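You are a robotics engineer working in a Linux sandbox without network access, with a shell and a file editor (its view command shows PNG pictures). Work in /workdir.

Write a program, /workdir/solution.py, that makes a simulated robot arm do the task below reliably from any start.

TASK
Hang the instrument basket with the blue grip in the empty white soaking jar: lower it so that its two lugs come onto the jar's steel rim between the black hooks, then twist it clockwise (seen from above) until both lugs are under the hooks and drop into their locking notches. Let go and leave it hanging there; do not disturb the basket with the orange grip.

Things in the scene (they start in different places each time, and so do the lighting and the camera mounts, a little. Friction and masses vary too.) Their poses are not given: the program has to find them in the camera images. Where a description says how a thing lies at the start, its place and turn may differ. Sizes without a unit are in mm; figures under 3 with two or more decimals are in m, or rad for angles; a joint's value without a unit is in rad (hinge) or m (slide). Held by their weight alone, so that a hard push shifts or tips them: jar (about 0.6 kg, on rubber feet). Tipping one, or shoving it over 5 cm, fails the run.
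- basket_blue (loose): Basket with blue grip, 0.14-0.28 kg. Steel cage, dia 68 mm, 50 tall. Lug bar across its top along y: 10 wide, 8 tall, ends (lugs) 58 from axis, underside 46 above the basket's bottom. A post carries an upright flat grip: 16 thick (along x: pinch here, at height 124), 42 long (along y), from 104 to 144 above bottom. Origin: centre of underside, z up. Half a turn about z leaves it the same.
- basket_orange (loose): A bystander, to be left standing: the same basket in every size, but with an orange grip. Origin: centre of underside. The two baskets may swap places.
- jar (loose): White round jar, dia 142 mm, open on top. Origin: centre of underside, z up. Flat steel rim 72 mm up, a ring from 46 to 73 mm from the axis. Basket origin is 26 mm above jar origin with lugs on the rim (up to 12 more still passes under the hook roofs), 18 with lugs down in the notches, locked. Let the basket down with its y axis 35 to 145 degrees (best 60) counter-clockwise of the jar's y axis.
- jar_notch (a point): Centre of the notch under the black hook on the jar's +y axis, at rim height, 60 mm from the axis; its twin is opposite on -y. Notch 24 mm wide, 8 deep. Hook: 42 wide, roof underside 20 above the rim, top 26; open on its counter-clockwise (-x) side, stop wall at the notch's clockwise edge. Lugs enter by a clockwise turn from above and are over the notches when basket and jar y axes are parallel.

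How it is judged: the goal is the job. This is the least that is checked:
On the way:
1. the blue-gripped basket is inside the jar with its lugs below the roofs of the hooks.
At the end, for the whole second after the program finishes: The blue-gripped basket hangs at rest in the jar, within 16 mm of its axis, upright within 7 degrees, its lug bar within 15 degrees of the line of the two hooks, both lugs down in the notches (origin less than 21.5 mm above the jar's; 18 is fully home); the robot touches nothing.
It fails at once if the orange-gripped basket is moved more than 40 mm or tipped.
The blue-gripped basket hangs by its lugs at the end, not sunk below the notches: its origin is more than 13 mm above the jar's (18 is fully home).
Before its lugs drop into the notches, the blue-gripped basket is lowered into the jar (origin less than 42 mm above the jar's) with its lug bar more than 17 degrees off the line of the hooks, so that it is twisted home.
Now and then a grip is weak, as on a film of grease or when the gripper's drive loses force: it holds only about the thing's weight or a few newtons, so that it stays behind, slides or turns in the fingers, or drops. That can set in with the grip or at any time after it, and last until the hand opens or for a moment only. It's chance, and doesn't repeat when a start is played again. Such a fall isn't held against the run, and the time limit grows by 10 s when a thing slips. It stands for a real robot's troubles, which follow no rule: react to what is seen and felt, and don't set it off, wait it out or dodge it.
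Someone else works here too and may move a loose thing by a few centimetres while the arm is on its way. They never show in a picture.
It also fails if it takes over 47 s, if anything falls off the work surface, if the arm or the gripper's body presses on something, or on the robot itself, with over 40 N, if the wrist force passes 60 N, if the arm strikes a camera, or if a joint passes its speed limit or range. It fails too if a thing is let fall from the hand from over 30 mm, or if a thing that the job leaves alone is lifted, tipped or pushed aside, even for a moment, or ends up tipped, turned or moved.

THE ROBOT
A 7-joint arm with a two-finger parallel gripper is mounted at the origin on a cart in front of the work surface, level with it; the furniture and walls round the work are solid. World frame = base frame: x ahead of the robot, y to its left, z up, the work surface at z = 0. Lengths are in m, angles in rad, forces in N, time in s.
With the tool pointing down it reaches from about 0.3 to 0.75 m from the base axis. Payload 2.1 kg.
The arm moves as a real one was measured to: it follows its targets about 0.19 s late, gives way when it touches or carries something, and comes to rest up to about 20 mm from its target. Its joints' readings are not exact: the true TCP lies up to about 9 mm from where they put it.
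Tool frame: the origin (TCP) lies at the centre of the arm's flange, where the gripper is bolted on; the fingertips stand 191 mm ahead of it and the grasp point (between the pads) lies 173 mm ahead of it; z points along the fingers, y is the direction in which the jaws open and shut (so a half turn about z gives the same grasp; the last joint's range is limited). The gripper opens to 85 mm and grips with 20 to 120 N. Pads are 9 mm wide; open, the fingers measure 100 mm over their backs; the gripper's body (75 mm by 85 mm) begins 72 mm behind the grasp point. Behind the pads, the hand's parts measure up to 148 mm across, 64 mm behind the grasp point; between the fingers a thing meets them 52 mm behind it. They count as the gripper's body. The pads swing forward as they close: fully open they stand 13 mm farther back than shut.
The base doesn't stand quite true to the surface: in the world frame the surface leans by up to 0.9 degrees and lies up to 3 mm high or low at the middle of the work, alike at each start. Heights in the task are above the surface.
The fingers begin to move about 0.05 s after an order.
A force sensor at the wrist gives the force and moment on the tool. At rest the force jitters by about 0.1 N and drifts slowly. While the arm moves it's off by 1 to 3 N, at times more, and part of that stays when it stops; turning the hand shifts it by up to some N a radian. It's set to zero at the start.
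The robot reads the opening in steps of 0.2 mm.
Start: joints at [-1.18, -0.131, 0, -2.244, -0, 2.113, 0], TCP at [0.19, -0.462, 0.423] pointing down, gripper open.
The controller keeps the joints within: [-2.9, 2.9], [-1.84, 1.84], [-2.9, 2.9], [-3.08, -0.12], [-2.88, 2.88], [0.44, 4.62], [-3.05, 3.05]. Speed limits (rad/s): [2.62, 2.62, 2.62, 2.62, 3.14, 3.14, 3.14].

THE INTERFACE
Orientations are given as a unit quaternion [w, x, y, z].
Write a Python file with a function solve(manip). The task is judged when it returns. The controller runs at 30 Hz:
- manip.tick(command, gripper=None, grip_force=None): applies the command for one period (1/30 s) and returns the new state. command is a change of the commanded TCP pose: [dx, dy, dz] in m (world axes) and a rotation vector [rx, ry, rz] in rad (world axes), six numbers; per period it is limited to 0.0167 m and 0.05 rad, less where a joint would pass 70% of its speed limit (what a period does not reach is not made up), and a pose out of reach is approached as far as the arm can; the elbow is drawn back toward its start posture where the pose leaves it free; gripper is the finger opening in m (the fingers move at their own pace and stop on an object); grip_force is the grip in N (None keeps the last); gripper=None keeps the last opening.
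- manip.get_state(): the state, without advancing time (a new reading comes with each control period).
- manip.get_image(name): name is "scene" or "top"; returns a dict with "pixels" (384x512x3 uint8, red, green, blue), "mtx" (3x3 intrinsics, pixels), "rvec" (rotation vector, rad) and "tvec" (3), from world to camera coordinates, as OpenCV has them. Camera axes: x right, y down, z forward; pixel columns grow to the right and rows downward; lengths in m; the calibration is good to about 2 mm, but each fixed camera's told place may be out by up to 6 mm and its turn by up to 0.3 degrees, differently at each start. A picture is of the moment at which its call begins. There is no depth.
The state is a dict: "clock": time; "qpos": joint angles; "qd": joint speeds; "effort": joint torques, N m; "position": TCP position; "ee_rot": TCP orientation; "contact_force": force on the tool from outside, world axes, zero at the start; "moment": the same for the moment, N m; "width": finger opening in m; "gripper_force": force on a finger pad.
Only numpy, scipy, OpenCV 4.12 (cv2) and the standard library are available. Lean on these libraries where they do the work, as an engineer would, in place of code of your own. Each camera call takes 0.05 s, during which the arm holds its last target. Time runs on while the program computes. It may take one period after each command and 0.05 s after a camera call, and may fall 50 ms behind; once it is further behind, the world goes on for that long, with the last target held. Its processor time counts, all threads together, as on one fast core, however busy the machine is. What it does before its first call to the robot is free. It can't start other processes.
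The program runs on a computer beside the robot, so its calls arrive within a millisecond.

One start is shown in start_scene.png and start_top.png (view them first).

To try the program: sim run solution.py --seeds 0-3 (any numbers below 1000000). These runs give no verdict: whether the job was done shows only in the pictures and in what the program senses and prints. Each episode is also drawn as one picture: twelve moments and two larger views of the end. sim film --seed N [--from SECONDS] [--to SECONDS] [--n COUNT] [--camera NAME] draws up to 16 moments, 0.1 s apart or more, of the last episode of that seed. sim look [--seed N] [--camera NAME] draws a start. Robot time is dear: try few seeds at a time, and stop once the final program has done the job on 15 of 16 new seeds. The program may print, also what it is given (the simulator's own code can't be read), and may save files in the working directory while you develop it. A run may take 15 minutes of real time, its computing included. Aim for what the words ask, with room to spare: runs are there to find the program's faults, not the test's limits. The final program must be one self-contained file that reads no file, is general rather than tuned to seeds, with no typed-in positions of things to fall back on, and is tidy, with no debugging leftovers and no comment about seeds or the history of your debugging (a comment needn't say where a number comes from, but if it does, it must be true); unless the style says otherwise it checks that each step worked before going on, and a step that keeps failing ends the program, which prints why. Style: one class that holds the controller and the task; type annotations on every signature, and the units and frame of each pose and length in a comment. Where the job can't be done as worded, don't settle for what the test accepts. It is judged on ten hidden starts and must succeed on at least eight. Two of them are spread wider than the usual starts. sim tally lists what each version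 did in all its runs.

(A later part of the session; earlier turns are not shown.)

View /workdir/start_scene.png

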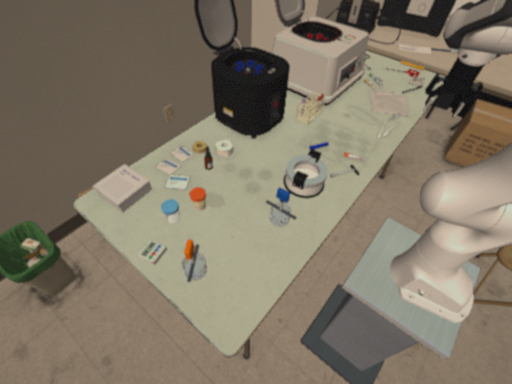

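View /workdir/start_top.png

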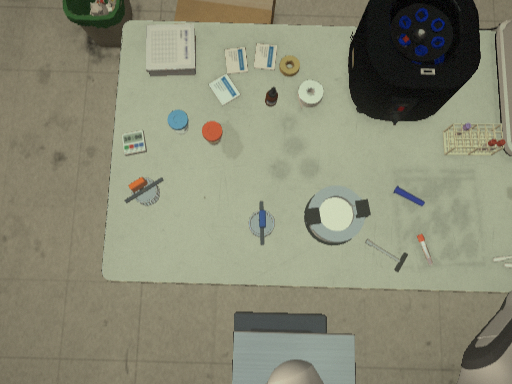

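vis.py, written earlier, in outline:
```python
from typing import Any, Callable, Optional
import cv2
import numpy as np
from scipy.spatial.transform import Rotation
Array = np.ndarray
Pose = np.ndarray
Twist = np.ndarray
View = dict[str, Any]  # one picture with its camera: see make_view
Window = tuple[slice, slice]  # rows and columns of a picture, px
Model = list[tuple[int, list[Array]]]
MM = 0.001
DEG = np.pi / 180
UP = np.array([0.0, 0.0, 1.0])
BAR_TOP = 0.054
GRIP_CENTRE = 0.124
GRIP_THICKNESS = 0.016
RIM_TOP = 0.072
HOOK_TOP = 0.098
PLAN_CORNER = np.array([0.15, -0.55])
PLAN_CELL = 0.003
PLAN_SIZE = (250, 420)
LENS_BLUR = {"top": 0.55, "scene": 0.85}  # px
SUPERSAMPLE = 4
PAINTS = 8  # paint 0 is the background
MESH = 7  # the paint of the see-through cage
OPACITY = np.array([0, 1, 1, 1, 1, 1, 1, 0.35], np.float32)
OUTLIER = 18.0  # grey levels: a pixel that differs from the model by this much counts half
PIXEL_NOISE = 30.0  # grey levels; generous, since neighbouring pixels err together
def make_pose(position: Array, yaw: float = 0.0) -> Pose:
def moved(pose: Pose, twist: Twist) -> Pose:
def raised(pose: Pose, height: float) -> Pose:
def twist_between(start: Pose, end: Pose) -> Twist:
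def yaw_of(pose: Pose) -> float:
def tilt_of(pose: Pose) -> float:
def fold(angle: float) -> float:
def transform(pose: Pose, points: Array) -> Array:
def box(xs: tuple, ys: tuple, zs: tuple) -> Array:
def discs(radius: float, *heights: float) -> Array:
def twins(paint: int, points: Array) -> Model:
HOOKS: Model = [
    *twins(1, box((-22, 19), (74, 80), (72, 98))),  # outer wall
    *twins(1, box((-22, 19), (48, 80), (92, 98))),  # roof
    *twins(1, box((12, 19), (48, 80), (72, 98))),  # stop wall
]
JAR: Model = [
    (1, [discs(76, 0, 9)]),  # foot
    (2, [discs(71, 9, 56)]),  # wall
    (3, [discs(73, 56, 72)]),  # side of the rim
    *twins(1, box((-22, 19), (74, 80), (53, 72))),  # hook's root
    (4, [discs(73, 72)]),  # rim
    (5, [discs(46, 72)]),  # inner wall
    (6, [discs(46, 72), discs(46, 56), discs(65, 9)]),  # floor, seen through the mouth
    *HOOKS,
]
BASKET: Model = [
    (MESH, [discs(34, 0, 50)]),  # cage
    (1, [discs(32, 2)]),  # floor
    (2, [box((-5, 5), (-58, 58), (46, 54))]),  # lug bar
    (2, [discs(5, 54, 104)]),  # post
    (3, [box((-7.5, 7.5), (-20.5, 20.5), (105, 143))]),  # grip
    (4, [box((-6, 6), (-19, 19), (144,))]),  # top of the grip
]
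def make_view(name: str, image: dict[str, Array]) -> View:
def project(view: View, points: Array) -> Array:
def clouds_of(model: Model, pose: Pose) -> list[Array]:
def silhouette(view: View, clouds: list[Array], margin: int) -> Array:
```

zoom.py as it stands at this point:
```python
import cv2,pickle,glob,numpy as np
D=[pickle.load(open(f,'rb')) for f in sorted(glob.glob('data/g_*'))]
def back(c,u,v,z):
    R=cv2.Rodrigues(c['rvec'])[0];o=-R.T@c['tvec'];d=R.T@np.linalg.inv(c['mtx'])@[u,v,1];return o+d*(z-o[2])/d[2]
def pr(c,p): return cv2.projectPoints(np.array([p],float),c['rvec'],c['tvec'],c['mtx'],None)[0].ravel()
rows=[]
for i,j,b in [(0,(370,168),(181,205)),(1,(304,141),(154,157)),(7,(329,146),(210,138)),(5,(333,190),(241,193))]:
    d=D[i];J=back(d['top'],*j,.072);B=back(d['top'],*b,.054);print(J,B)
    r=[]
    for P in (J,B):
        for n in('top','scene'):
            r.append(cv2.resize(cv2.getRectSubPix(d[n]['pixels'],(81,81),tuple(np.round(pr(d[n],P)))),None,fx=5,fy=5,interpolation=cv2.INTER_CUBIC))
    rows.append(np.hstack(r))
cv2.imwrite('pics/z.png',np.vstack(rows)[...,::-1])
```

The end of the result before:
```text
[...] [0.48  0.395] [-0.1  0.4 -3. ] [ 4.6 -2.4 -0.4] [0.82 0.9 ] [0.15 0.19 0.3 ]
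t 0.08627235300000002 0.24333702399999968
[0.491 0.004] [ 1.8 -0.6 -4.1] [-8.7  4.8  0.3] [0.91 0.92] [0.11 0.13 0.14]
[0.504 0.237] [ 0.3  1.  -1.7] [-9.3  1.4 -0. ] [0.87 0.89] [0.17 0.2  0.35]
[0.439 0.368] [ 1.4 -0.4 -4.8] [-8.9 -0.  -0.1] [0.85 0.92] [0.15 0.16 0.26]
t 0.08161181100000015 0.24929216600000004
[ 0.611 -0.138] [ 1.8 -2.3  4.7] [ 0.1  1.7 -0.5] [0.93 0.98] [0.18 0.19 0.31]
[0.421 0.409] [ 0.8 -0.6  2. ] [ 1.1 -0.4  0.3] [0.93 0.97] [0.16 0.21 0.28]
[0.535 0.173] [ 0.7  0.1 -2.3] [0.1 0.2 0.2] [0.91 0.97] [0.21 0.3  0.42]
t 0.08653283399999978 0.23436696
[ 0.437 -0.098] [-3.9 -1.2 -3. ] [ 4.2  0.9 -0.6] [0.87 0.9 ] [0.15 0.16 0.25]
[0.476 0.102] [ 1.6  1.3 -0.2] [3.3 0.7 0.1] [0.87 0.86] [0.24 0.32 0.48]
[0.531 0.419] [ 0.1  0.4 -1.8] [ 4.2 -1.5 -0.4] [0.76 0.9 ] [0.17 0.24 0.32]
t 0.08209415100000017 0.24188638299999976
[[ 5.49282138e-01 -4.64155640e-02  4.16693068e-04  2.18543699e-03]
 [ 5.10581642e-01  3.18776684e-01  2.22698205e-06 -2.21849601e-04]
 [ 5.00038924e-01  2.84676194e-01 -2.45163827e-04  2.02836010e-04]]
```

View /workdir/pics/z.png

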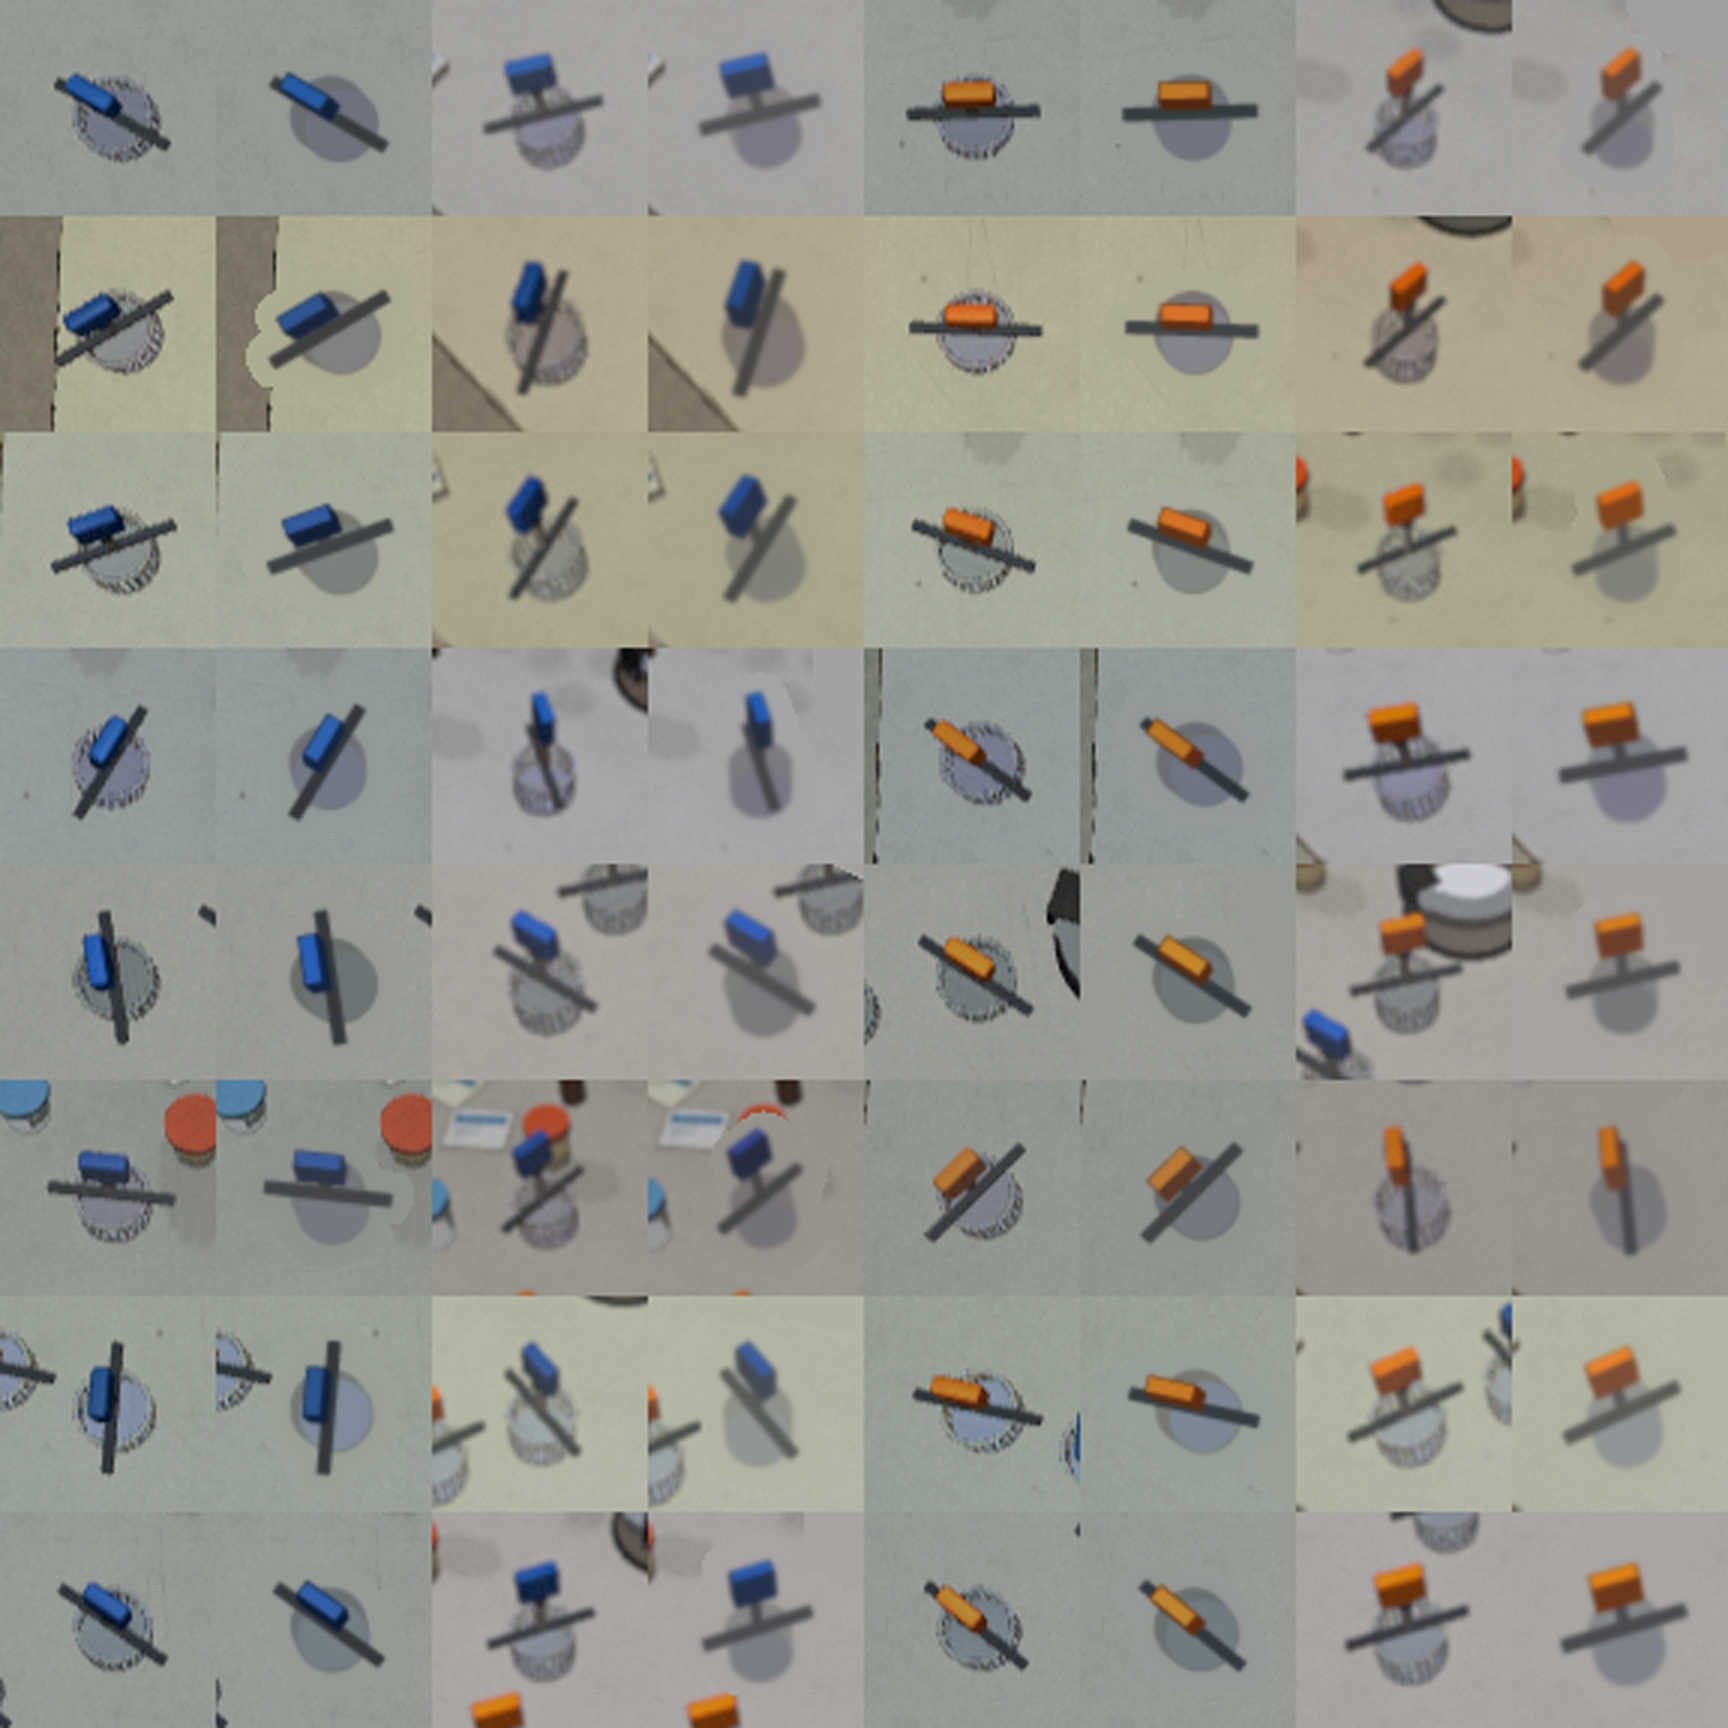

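```bash
cd /workdir; cat > harness.py <<'E'


import pickle as _pk, time as _tm, traceback as _tb
LOG={'s':[],'im':[],'ev':[]}
class _M:
    def __init__(s,m): s.m=m
    def get_state(s): return s.m.get_state()
    def tick(s,c,gripper=None,grip_force=None):
        st=s.m.tick(c,gripper,grip_force);LOG['s'].append({**st,'c':np.array(c)});return st
    def get_image(s,n):
        st=s.m.get_state();im=s.m.get_image(n);LOG['im'].append((n,st,im));return im
_solve=solve
def solve(manip):
    try: _solve(_M(manip))
    except Exception: print(_tb.format_exc())
    finally:
        f='data/r_%d.pkl'%(_tm.time_ns()//1000000%10**8);print(f);_pk.dump(LOG,open(f,'wb'))
E
cat > ex.py <<'E'

def solve(m):
    V=[make_view(n,m.get_image(n)) for n in('top','scene')]
    P=[]
    for mod,g in((JAR,detect_jar(V)),(BASKET,detect_basket(V,'blue'))):
        ps=[]
        for v in V:
            v['backdrop']=erased(v,silhouette(v,clouds_of(mod,g),7));p=g
            for _ in range(3):
                v['colours']=read_colours(v,mod,p);p,C=refine([v],mod,p,spread(20,.01,.01,20),rounds=1)
            ps.append(p)
        P.append(moved(ps[0],twist_between(*ps)/2))
    J,B=P
    def tcp(s):
        T=np.eye(4);T[:3,:3]=Rotation.from_quat(s['ee_rot'],scalar_first=True).as_matrix();T[:3,3]=s['position'];return T
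    cmd=[tcp(m.get_state())]
    def hand(p,z,psi): return make_pose(np.r_[p[:2,3],z+.173+.124],psi)@np.diag([1,-1,-1,1.])
    def go(T,dur,hold=.5,fix=0,g=None):
        a=cmd[0];tw=twist_between(a,T);n=int(dur*30)
        for i in range(1,n+1):
            u=i/n;b=moved(a,tw*(3*u*u-2*u**3));m.tick(twist_between(cmd[0],b),g,60);cmd[0]=b
        for i in range(int(hold*30)): s=m.tick(np.zeros(6),g,60)
        print(round(s['clock'],1),'err',(twist_between(T,tcp(s))*np.r_[[1e3]*3,[57]*3]).round(1),s['contact_force'].round(2),s['moment'].round(3),s['width'],s['gripper_force'])
        for i in range(int(fix*30)):
            d=twist_between(tcp(s),T)*.08;s=m.tick(d);cmd[0]=moved(cmd[0],d)
        if fix:print('   fixed',(twist_between(T,tcp(s))*np.r_[[1e3]*3,[57]*3]).round(1),(twist_between(T,cmd[0])*np.r_[[1e3]*3,[57]*3]).round(1))
    def snap(): m.get_image('top');m.get_image('scene')
    pb=fold(yaw_of(B)+np.pi/2);pj=fold(yaw_of(J)+np.pi/2+60*DEG+.5)-.5
    go(hand(B,.08,pb),3,fix=1);snap()
    go(hand(B,0,pb),1,fix=1.5);snap()
    go(cmd[0],.1,1.2,g=0.)
    go(hand(B,.17,pb),1.2);snap()
    go(hand(J,.17,pj-60*DEG),1.8)
    go(hand(J,.12,pj-60*DEG),.8,fix=1.5);snap()
    go(hand(J,.12,pj),1,fix=1.5);snap()
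    go(hand(J,.09,pj),.6,fix=1.5);snap()
    f0=m.get_state()['contact_force'][2]
    for i in range(100):
        d=np.r_[0,0,-.001,0,0,0];s=m.tick(d);cmd[0]=moved(cmd[0],d)
        if s['contact_force'][2]-f0>4:break
    go(cmd[0],.1,.7);snap();print(s['position'][2]-.297)
    go(raised(cmd[0],.015),.5)
    go(moved(cmd[0],np.r_[0,0,0,0,0,-60*DEG]),1.5);snap()
    go(raised(cmd[0],-.02),.8);snap()
    go(cmd[0],.1,.8,g=.06)
    go(raised(cmd[0],.08),.8);snap()
E
cat vis.py ex.py harness.py > dbg.py; sim run dbg.py --seeds 0,6; ls pics
```

```text
seed 0: ran (33.91 s, 0.24 s of it while the program computed)
  peaks (forces smoothed over 0.04 s; joint_speed as a share of its limit): {'wrist_N': 5.45, 'joint_speed': 0.46}
  printed:
    3.8 err [-2.2 -3.4 -5.5  0.4 -0.7  0.7] [-3.52 -0.3   0.03] [0.012 0.136 0.019] 0.085466 0.0
       fixed [ 1.7  2.3 -2.  -0.1  0.1 -0.9] [-0.1  0.9  8.9  0.1  1.  -0.1]
    6.4 err [ 0.1  0.2 -3.1 -0.8  0.5 -1. ] [-3.5  -0.01 -0.3 ] [0.052 0.097 0.015] 0.085466 0.0
       fixed [ 1.5  1.1  0.6  0.1 -0.1  0. ] [-4.1 -2.9  7.   1.1 -0.2  0.8]
    9.3 err [ 4.5  3.5 -6.3 -1.1  0.  -0.8] [-3.35 -0.03 -0.08] [0.126 0.071 0.024] 0.014496000000000002 60.00182234573373
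    11.0 err [  0.5   0.  -10.6  -0.7  -0.9  -0.5] [-3.46 -0.03 -2.66] [0.067 0.137 0.021] 0.014496000000000002 59.72636012258292
    13.4 err [ -4.1   1.  -10.1  -0.8   0.2   1.4] [ 4.37 -3.2  -2.45] [-0.107 -0.217  0.008] 0.014496000000000002 61.81701231747866
    14.7 err [ 0.4 -0.4 -7.4 -0.3  1.6  1.2] [ 4.7 -3.9 -2.8] [-0.149 -0.285  0.006] 0.014496000000000002 61.83574402704835
       fixed [ 1.3 -0.4  1.2  0.1 -0.2 -0. ] [-5.   1.8 10.6  0.5 -1.6 -1.3]
    17.8 err [ 0.5  2.1 -5.   0.4  0.4 -2.4] [-0.25  0.43 -2.35] [ 0.008 -0.03  -0.004] 0.014496000000000002 61.78675817325711
       fixed [ 0.2 -0.1  0.4 -0.  -0.1  0.1] [-0.9 -1.9 13.3 -0.7 -1.1  2.3]
    20.5 err [ 0.2 -0.3 -7.7  0.2  1.1  0.1] [-0.32  0.03 -2.12] [-0.003 -0.047 -0.005] 0.014496000000000002 61.77313858643174
       fixed [ 0.8 -0.2  1.  -0.1 -0.2  0. ] [-3.   1.1 11.5 -0.  -1.  -0.2]
    25.7 err [-0.5 -0.4  2.4 -0.2  0.9  0.1] [-1.31  0.18  1.42] [0.22  0.294 0.035] 0.014496000000000002 62.54836421459913
    0.020851953856026173
    26.8 err [ -0.5  -0.3 -12.3  -0.2   0.9   0.2] [-0.58 -0.01 -2.09] [0.043 0.033 0.003] 0.014496000000000002 61.88284853473306
    28.8 err [ 1.1 -1.4 -9.2 -0.2  0.2  0.5] [ 6.74 -4.5  -2.82] [-0.417 -0.821  0.134] 0.014496000000000002 61.848063370912314
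    30.2 err [ 1.9 -1.3  5.6 -0.2  0.3  0.2] [ 5.78 -4.37  3.89] [-0.523 -0.31   0.087] 0.014496000000000002 62.12335313670337
    31.2 err [-0.3 -0.3 -0.4  0.1  0.9 -0. ] [ 4.84 -3.94  0.04] [-0.164 -0.227  0.011] 0.05994700000000001 0.0
    32.5 err [ 0.  -0.  -5.4  0.3 -0.6 -0. ] [ 4.91 -3.66 -0.25] [-0.163 -0.18   0.023] 0.05994700000000001 0.0
    data/r_87971747.pkl
seed 6: ran (31.49 s, 0.23 s of it while the program computed)
  peaks (forces smoothed over 0.04 s; joint_speed as a share of its limit): {'wrist_N': 23.24, 'joint_speed': 0.69}
  printed:
    3.8 err [-3.6 -1.4 -5.4  0.1 -0.8 -1. ] [-4.68 -6.14  0.04] [-0.24   0.22  -0.268] 0.085466 0.0
       fixed [ 0.1  0.   0.6 -0.   0.   0. ] [3.8 1.3 5.  0.  0.8 1. ]
    6.4 err [ 0.4  0.2 -3.6 -0.6  0.7 -0.8] [-4.65 -5.83  0.13] [-0.225  0.18  -0.266] 0.085466 0.0
       fixed [ 1.3  0.6  0.5  0.  -0.1  0. ] [-5.2 -2.4  7.4  0.5 -0.6  0.9]
    9.3 err [ 5.2  2.6 -6.9 -0.5  0.5 -0.9] [-4.56 -6.03  0.16] [-0.218  0.145 -0.257] 0.014496000000000002 60.241657246581845
    11.0 err [ -0.1  -0.3 -10.5  -0.2  -0.3  -0.5] [-4.76 -5.99 -2.55] [-0.227  0.203 -0.278] 0.014496000000000002 59.89859361436601
    13.4 err [  2.5  59.2 -27.   -1.9   1.3 -70.7] [ 1.26 -5.69 -3.26] [-0.221 -0.167 -0.132] 0.014496000000000002 59.86573938427796
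    14.7 err [  3.   58.5 -21.7  -2.4   2.9 -69.1] [ 1.38 -5.58 -2.43] [-0.253 -0.227 -0.125] 0.014496000000000002 59.888983337675086
       fixed [-64.1 -23.6 -25.8  -8.    8.1 -48.5] [  60.2 -156.3   76.9  -10.     4.6 -163.2]
    17.8 err [-140.   118.9 -101.9   17.7   -8.4  171.9] [-1.78 -7.43 -3.04] [-0.636 -0.372 -0.195] 0.014496000000000002 59.845261350274086
       fixed [ 6.3 -2.2  4.9  8.1 -0.1 62.7] [ 138.4 -117.6  107.1  -11.6    1.1  -96.8]
    20.5 err [-1.362e+02  1.141e+02 -9.340e+01  1.040e+01 -1.000e-01  8.990e+01] [-6.13 -3.31  2.72] [-0.016  0.265 -0.208] 0.014496000000000002 60.60580723652663
       fixed [14.9  3.8  3.7  0.8  0.1 -0.7] [ 138.5 -113.8   89.3  -18.9    1.5 -165.5]
    23.3 err [-131.2  115.6  -74.4   19.    -0.7  163.1] [-1.24  2.57  9.32] [ 1.259 -0.298 -0.014] 0.014496000000000002 61.65954386729689
    0.09365171299881009
    24.4 err [-131.4  113.9  -88.9   18.8    0.2  162.8] [-1.52  1.51  3.38] [ 0.727 -0.072 -0.023] 0.014496000000000002 60.93201130628586
    26.4 err [-136.5  110.9  -97.2   10.2  -16.1  163.2] [ 1.56 -1.55 -2.82] [-0.109 -0.101 -0.011] 0.014496000000000002 60.22282124869946
    27.8 err [-139.6  111.1  -94.1   12.1  -15.9  162.8] [ 1.23 -1.46 -1.56] [-0.05  -0.142 -0.011] 0.014496000000000002 60.44492302498128
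    28.8 err [-139.2  112.5  -94.    11.9  -16.   162.8] [ 1.51 -1.39 -0.41] [-0.059 -0.168 -0.008] 0.05994700000000001 0.0
    30.1 err [-138.9  112.8  -94.4    9.6  -16.6  163.1] [ 1.61 -1.37 -0.16] [-0.055 -0.117 -0.012] 0.05994700000000001 0.0
    data/r_87969647.pkl
seed 0 drawn, picture: /workdir/pics/film_14_0.png
seed 6 drawn, picture: /workdir/pics/film_14_6.png
2 run
all_scene.png
all_top.png
film_14_0.png
film_14_6.png
look_1.png
z.png
```

```bash
cd /workdir; cat > show.py <<'E'
from vis import *
import pickle,sys
L=pickle.load(open(sys.argv[1],'rb'));T=[]
for n,s,im in L['im'][2:]:
    v=make_view(n,im);c=project(v,s['position'][None]-[0,0,.23])[0]
    t=cv2.resize(cv2.getRectSubPix(im['pixels'],(131,131),tuple(np.round(c))),None,fx=3,fy=3,interpolation=cv2.INTER_CUBIC)
    T.append(cv2.putText(t,'%.1f'%s['clock'],(5,20),0,.7,(255,255,0),2))
while len(T)%4:T.append(T[0]*0)
cv2.imwrite('pics/z.png',np.vstack([np.hstack(T[i:i+4]) for i in range(0,len(T),4)])[...,::-1])
E
python3 show.py data/r_87971747.pkl
cat > plot.py <<'E'
import pickle,sys,cv2,numpy as np
from scipy.spatial.transform import Rotation as R
S=pickle.load(open(sys.argv[1],'rb'))['s']
g=lambda k:np.array([s[k] for s in S])
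t=g('clock');c=np.cumsum(g('c')[:,:3],0)+S[0]['position'];M=R.from_quat(g('ee_rot'),scalar_first=True).as_matrix()
rows={'pos-cmd mm':((g('position')-c)*1e3).clip(-25,25),'z':(g('position')[:,2:]*1e3-297),'tilt':M[:,:2,2]*57,'F':g('contact_force'),'M':g('moment'),'w,gf':np.c_[g('width')*1e3,g('gripper_force')]}
k=(t>float(sys.argv[2]))&(t<float(sys.argv[3])) if len(sys.argv)>2 else t>-1
t=t[k];W,H=1600,230;out=[]
for n,y in rows.items():
    y=y[k];im=np.full((H,W,3),255,np.uint8);lo,hi=y.min(),y.max()+1e-6;X=lambda a:(a-t[0])/(t[-1]-t[0])*W;Y=lambda a:H-10-(a-lo)/(hi-lo)*(H-20)
    for s in range(int(t[0])+1,int(t[-1])+1): cv2.line(im,(int(X(s)),0),(int(X(s)),H),(225,)*3);cv2.putText(im,str(s),(int(X(s)),H-2),0,.4,(0,0,0))
    cv2.line(im,(0,int(Y(0))),(W,int(Y(0))),(180,)*3)
    for j in range(y.shape[1]): cv2.polylines(im,[np.c_[X(t),Y(y[:,j])].astype(np.int32)],False,[(0,0,255),(0,150,0),(255,0,0)][j],1,16)
    cv2.putText(im,'%s %.2f..%.2f'%(n,lo,hi),(5,15),0,.5,(0,0,0));im[-1]=0;out.append(im)
cv2.imwrite('pics/p.png',np.vstack(out))
E
python3 plot.py data/r_87971747.pkl
```

View /workdir/pics/z.png

View /workdir/pics/p.png

View /workdir/pics/film_14_0.png

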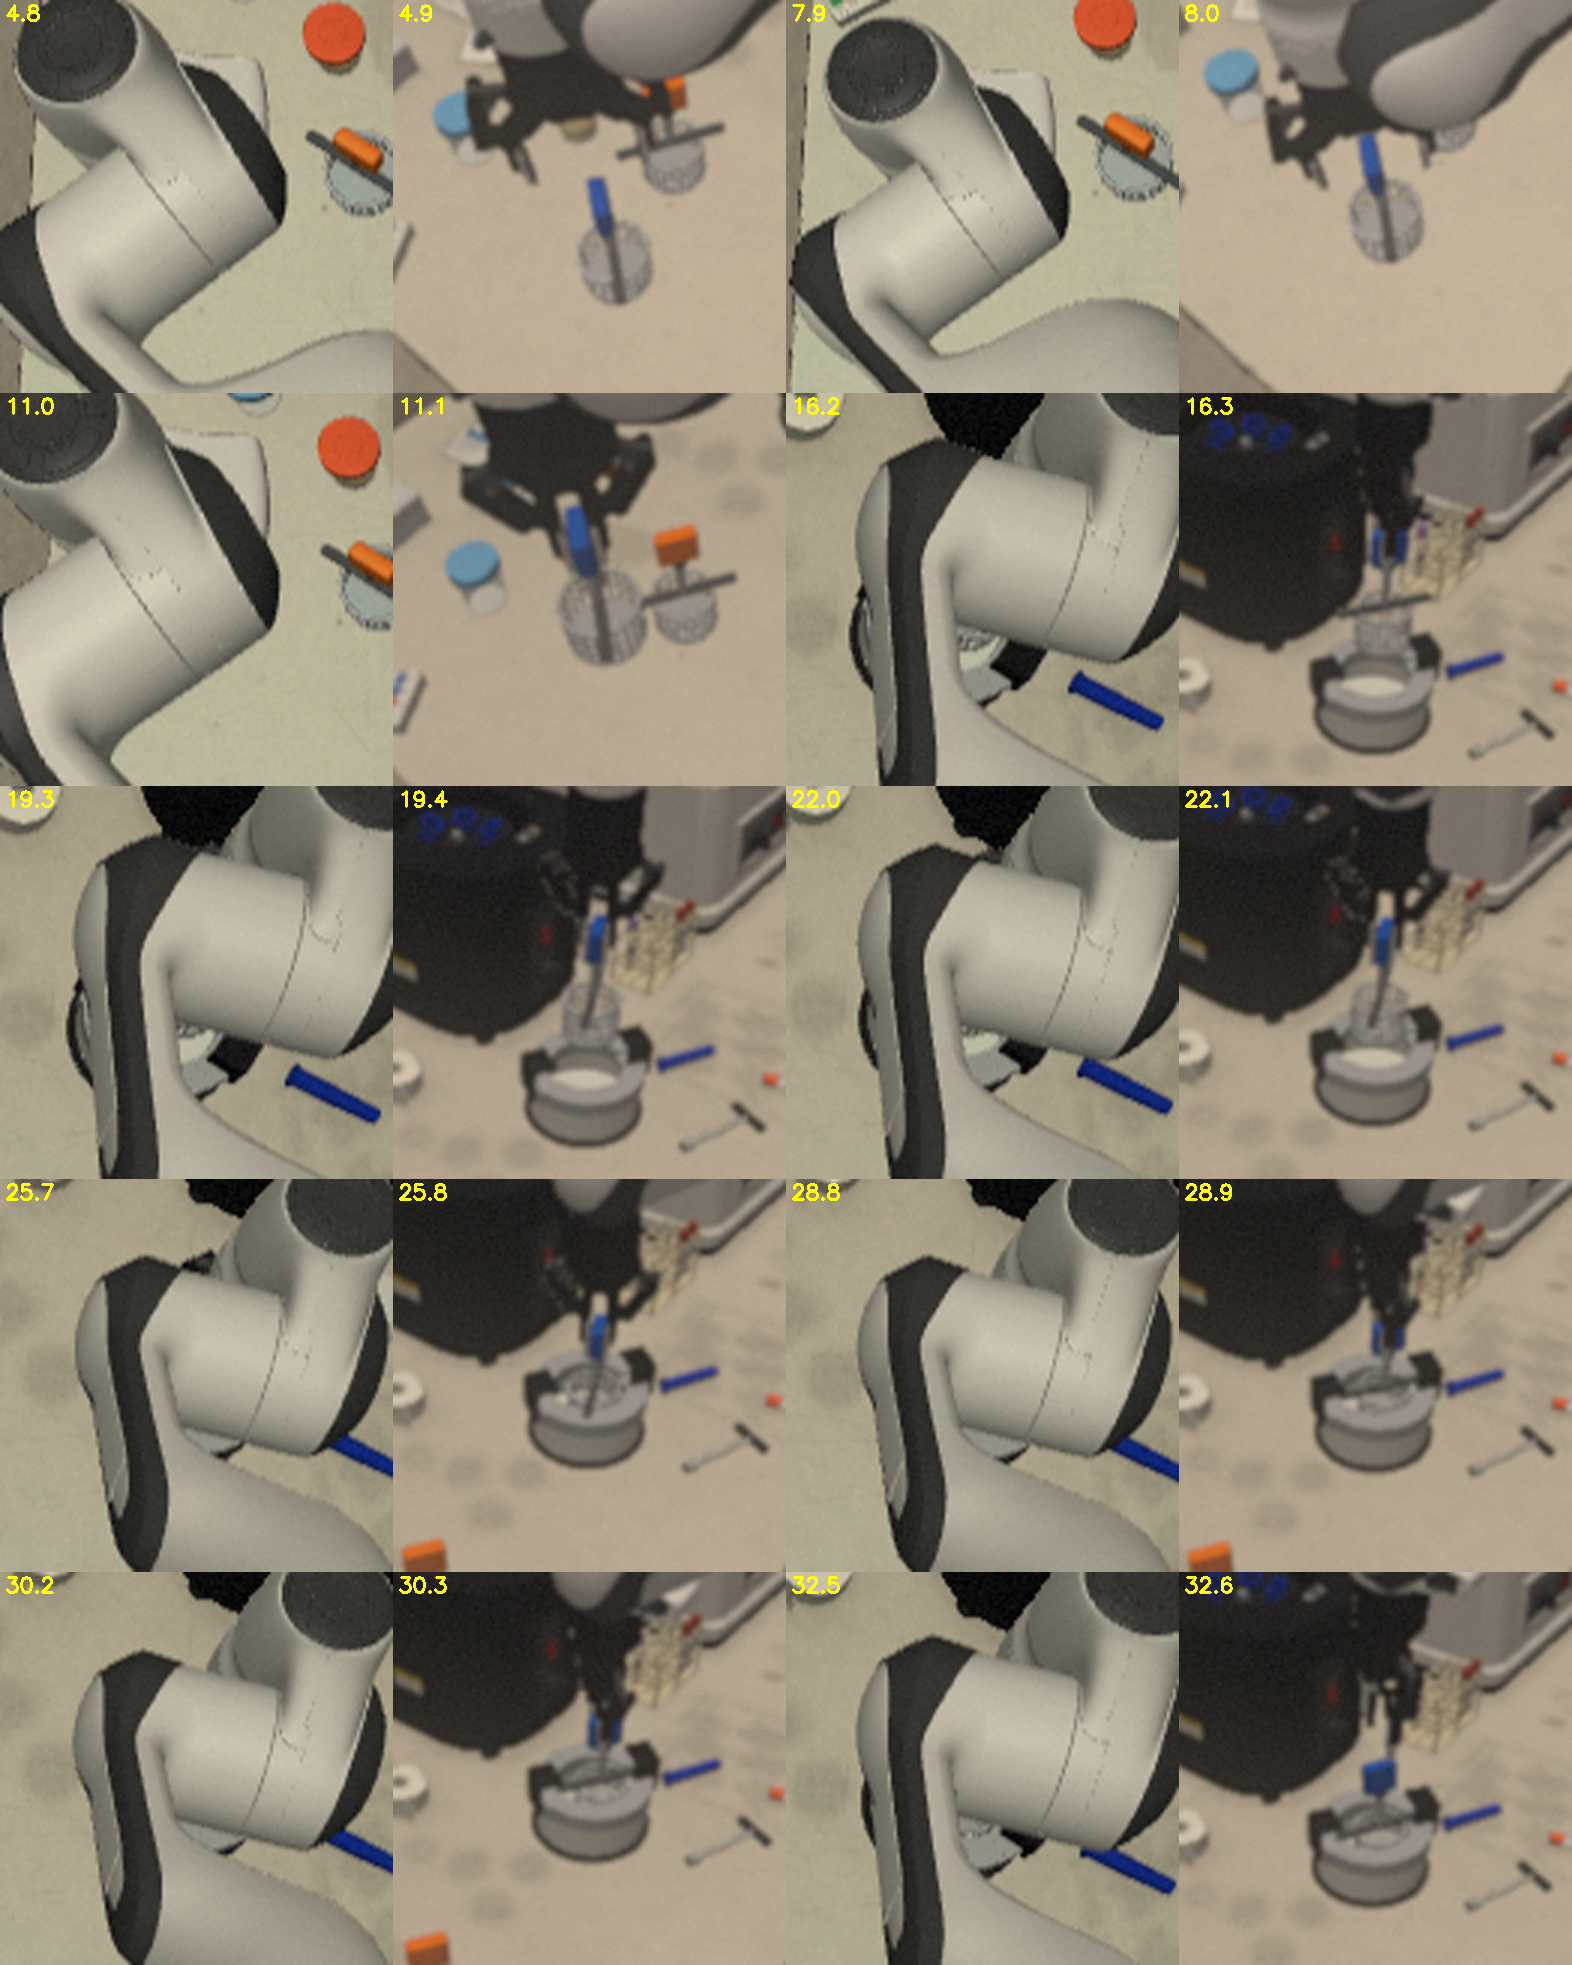

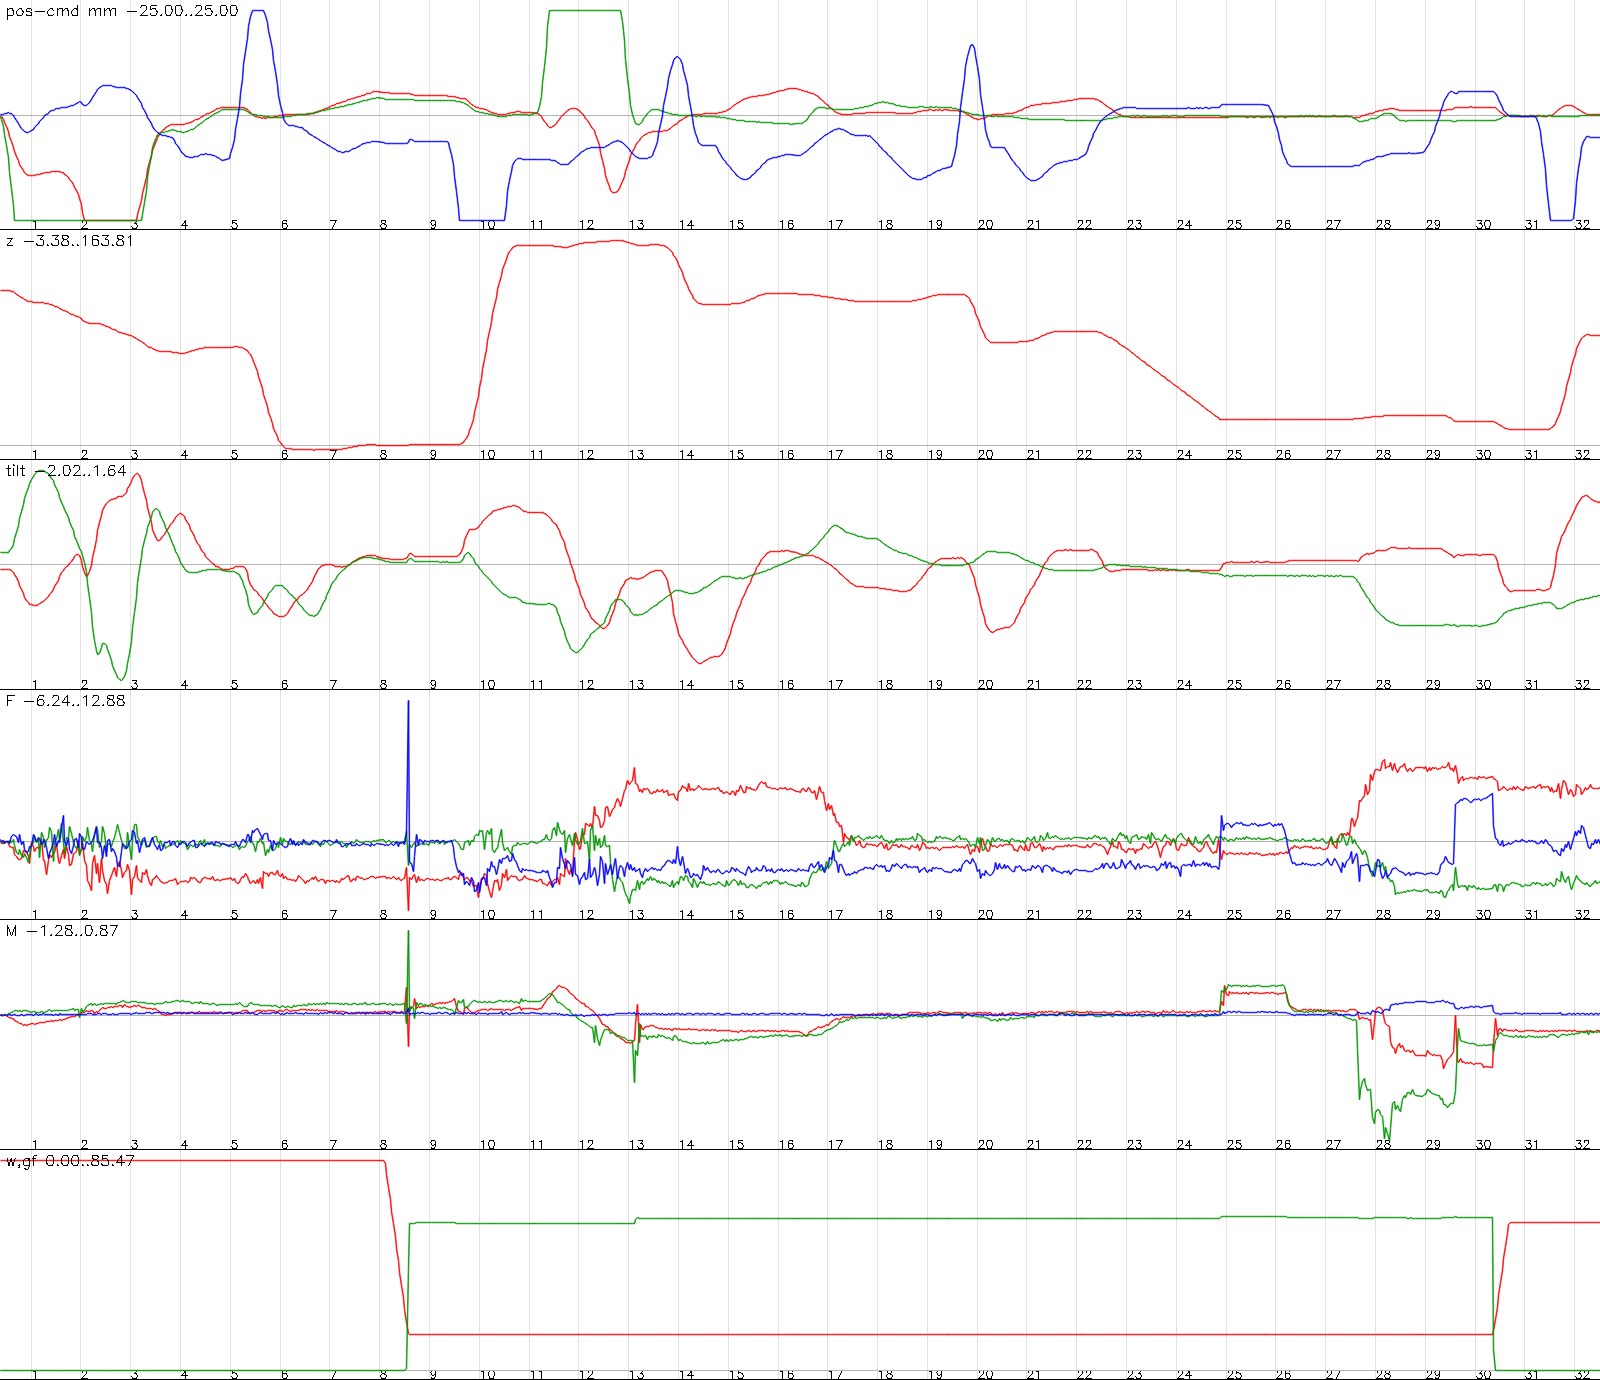

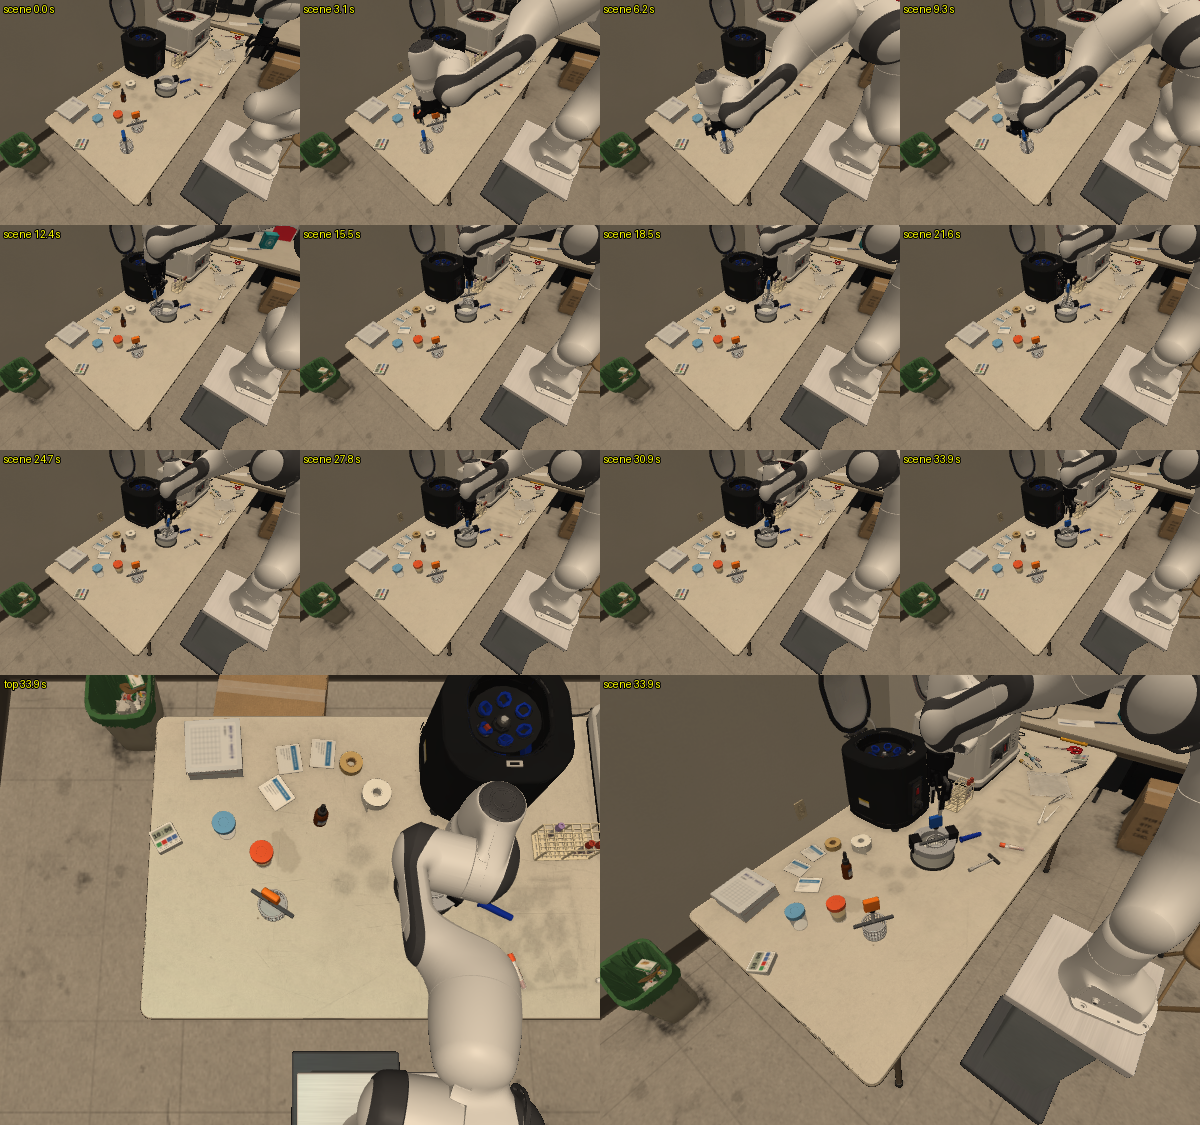

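```bash
cd /workdir; sim film --seed 0 --from 12.2 --to 13.3 --n 6 --camera top; cat > idn.py <<'E'
import pickle,numpy as np
from scipy.optimize import least_squares
S=pickle.load(open('data/r_87971747.pkl','rb'))['s']
g=lambda k:np.array([s[k] for s in S])
t=g('clock');c=np.cumsum(g('c')[:,:3],0)+S[0]['position'];p=g('position')
dt=1/300
def stp(x,v,u,w,z,f):
    v+=dt*(w*w*(u-x)-2*z*w*v);d=dt*w*w*f;v=np.sign(v)*max(abs(v)-d,0);return x+dt*v,v
def sim(a,ax,t0,t1):
    w,z,Td,f,b=a;T=np.arange(t0,t1,dt);U=np.interp(T-Td,t-1/60,c[:,ax])+b;x=np.interp(t0,t,p[:,ax]);v=0;o=[]
    for u in U: x,v=stp(x,v,u,w,z,f);o.append(x)
    return (np.array(o)-np.interp(T,t,p[:,ax]))*1e3
for ax,t0,t1 in((2,19.4,24.5),(2,5,8),(1,11.1,13.5),(2,13.5,16.3),(1,.4,4)):
    r=least_squares(sim,[10,.7,.05,.003,-.004],args=(ax,t0,t1),x_scale=[1,.1,.01,.001,.001],diff_step=1e-2);print(ax,r.x.round(4),r.fun.std())
for w,z,Td in((9,.65,.05),(12,.8,.06),(8,.6,.04)):
  for kp,ki in((0,2.5),(.5,4),(.5,5),(.8,5),(.8,7),(1.2,7)):
    out=[]
    for f,e,b in((.005,.004,-.005),(.001,.004,0),(.005,.002,-.005)):
        x=v=I=0;U=[b]*int(Td/dt);X=[]
        for k in range(90):
            er=(e if k>=6 else 0)-x;I+=ki/30*er;u=e+I+kp*er+b
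            for _ in range(10):U.append(u);x,v=stp(x,v,U.pop(0),w,z,f)
            X.append(x-e)
        X=np.array(X)*1e3;out+=[(np.where(abs(X)>1)[0].max()+1)/30,X.max(),abs(X[60:]).max()]
    print(w,kp,ki,np.round(out,2))
E
python3 idn.py
```

```text
picture: /workdir/pics/part_0_0.png
2 [ 8.8796e+00  5.2690e-01  9.0100e-02  3.9000e-03 -8.3000e-03] 0.4767815954994393
2 [ 6.6335e+00  5.2240e-01  2.3300e-02  4.5000e-03 -2.7000e-03] 0.22047803556789405
1 [6.3807e+00 5.2990e-01 6.3000e-03 5.9000e-03 2.4000e-03] 0.6037315802452191
2 [ 4.9765e+00  2.9090e-01 -9.8500e-02  8.4000e-03 -4.6000e-03] 0.2835621016365509
1 [ 4.8771e+00  5.6530e-01 -5.2600e-02  4.3000e-03 -9.0000e-03] 1.4796759379516884
9 0 2.5 [1.3  0.25 0.25 0.37 0.01 0.01 2.17 0.12 1.7 ]
9 0.5 4 [ 0.83 -0.02  0.06  0.33  0.49  0.01  1.37 -0.03  0.03]
9 0.5 5 [0.73 0.52 0.52 0.33 0.7  0.09 1.17 0.26 0.26]
9 0.8 5 [ 0.7  -0.02  0.09  0.33  0.87  0.02  1.13 -0.04  0.04]
9 0.8 7 [0.6  0.93 0.93 0.7  1.22 0.12 0.9  0.46 0.46]
9 1.2 7 [0.53 0.24 0.24 0.63 1.46 0.02 0.83 0.13 0.13]
12 0 2.5 [1.3  0.13 0.13 0.37 0.04 0.04 2.17 0.06 1.64]
12 0.5 4 [ 0.83 -0.    0.01  0.33  0.21  0.21  1.37 -0.    0.07]
12 0.5 5 [0.73 0.1  0.1  0.33 0.39 0.01 1.17 0.05 0.05]
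12 0.8 5 [ 0.7  -0.    0.01  0.33  0.57  0.01  1.1  -0.    0.03]
12 0.8 7 [0.57 0.42 0.42 0.33 0.89 0.09 0.87 0.2  0.2 ]
12 1.2 7 [ 0.53 -0.    0.01  0.6   1.2   0.    0.83 -0.01  0.04]
8 0 2.5 [1.3  0.32 0.32 0.37 0.03 0.03 2.2  0.16 1.71]
8 0.5 4 [0.87 0.06 0.06 0.33 0.6  0.01 1.4  0.03 0.03]
8 0.5 5 [0.73 0.65 0.65 0.33 0.8  0.13 1.17 0.32 0.32]
8 0.8 5 [0.7  0.03 0.03 0.33 0.96 0.01 1.13 0.01 0.01]
8 0.8 7 [2.   1.03 0.96 0.7  1.3  0.09 0.9  0.51 0.51]
8 1.2 7 [0.53 0.32 0.32 0.63 1.5  0.03 0.83 0.16 0.16]
```

View /workdir/pics/part_0_0.png

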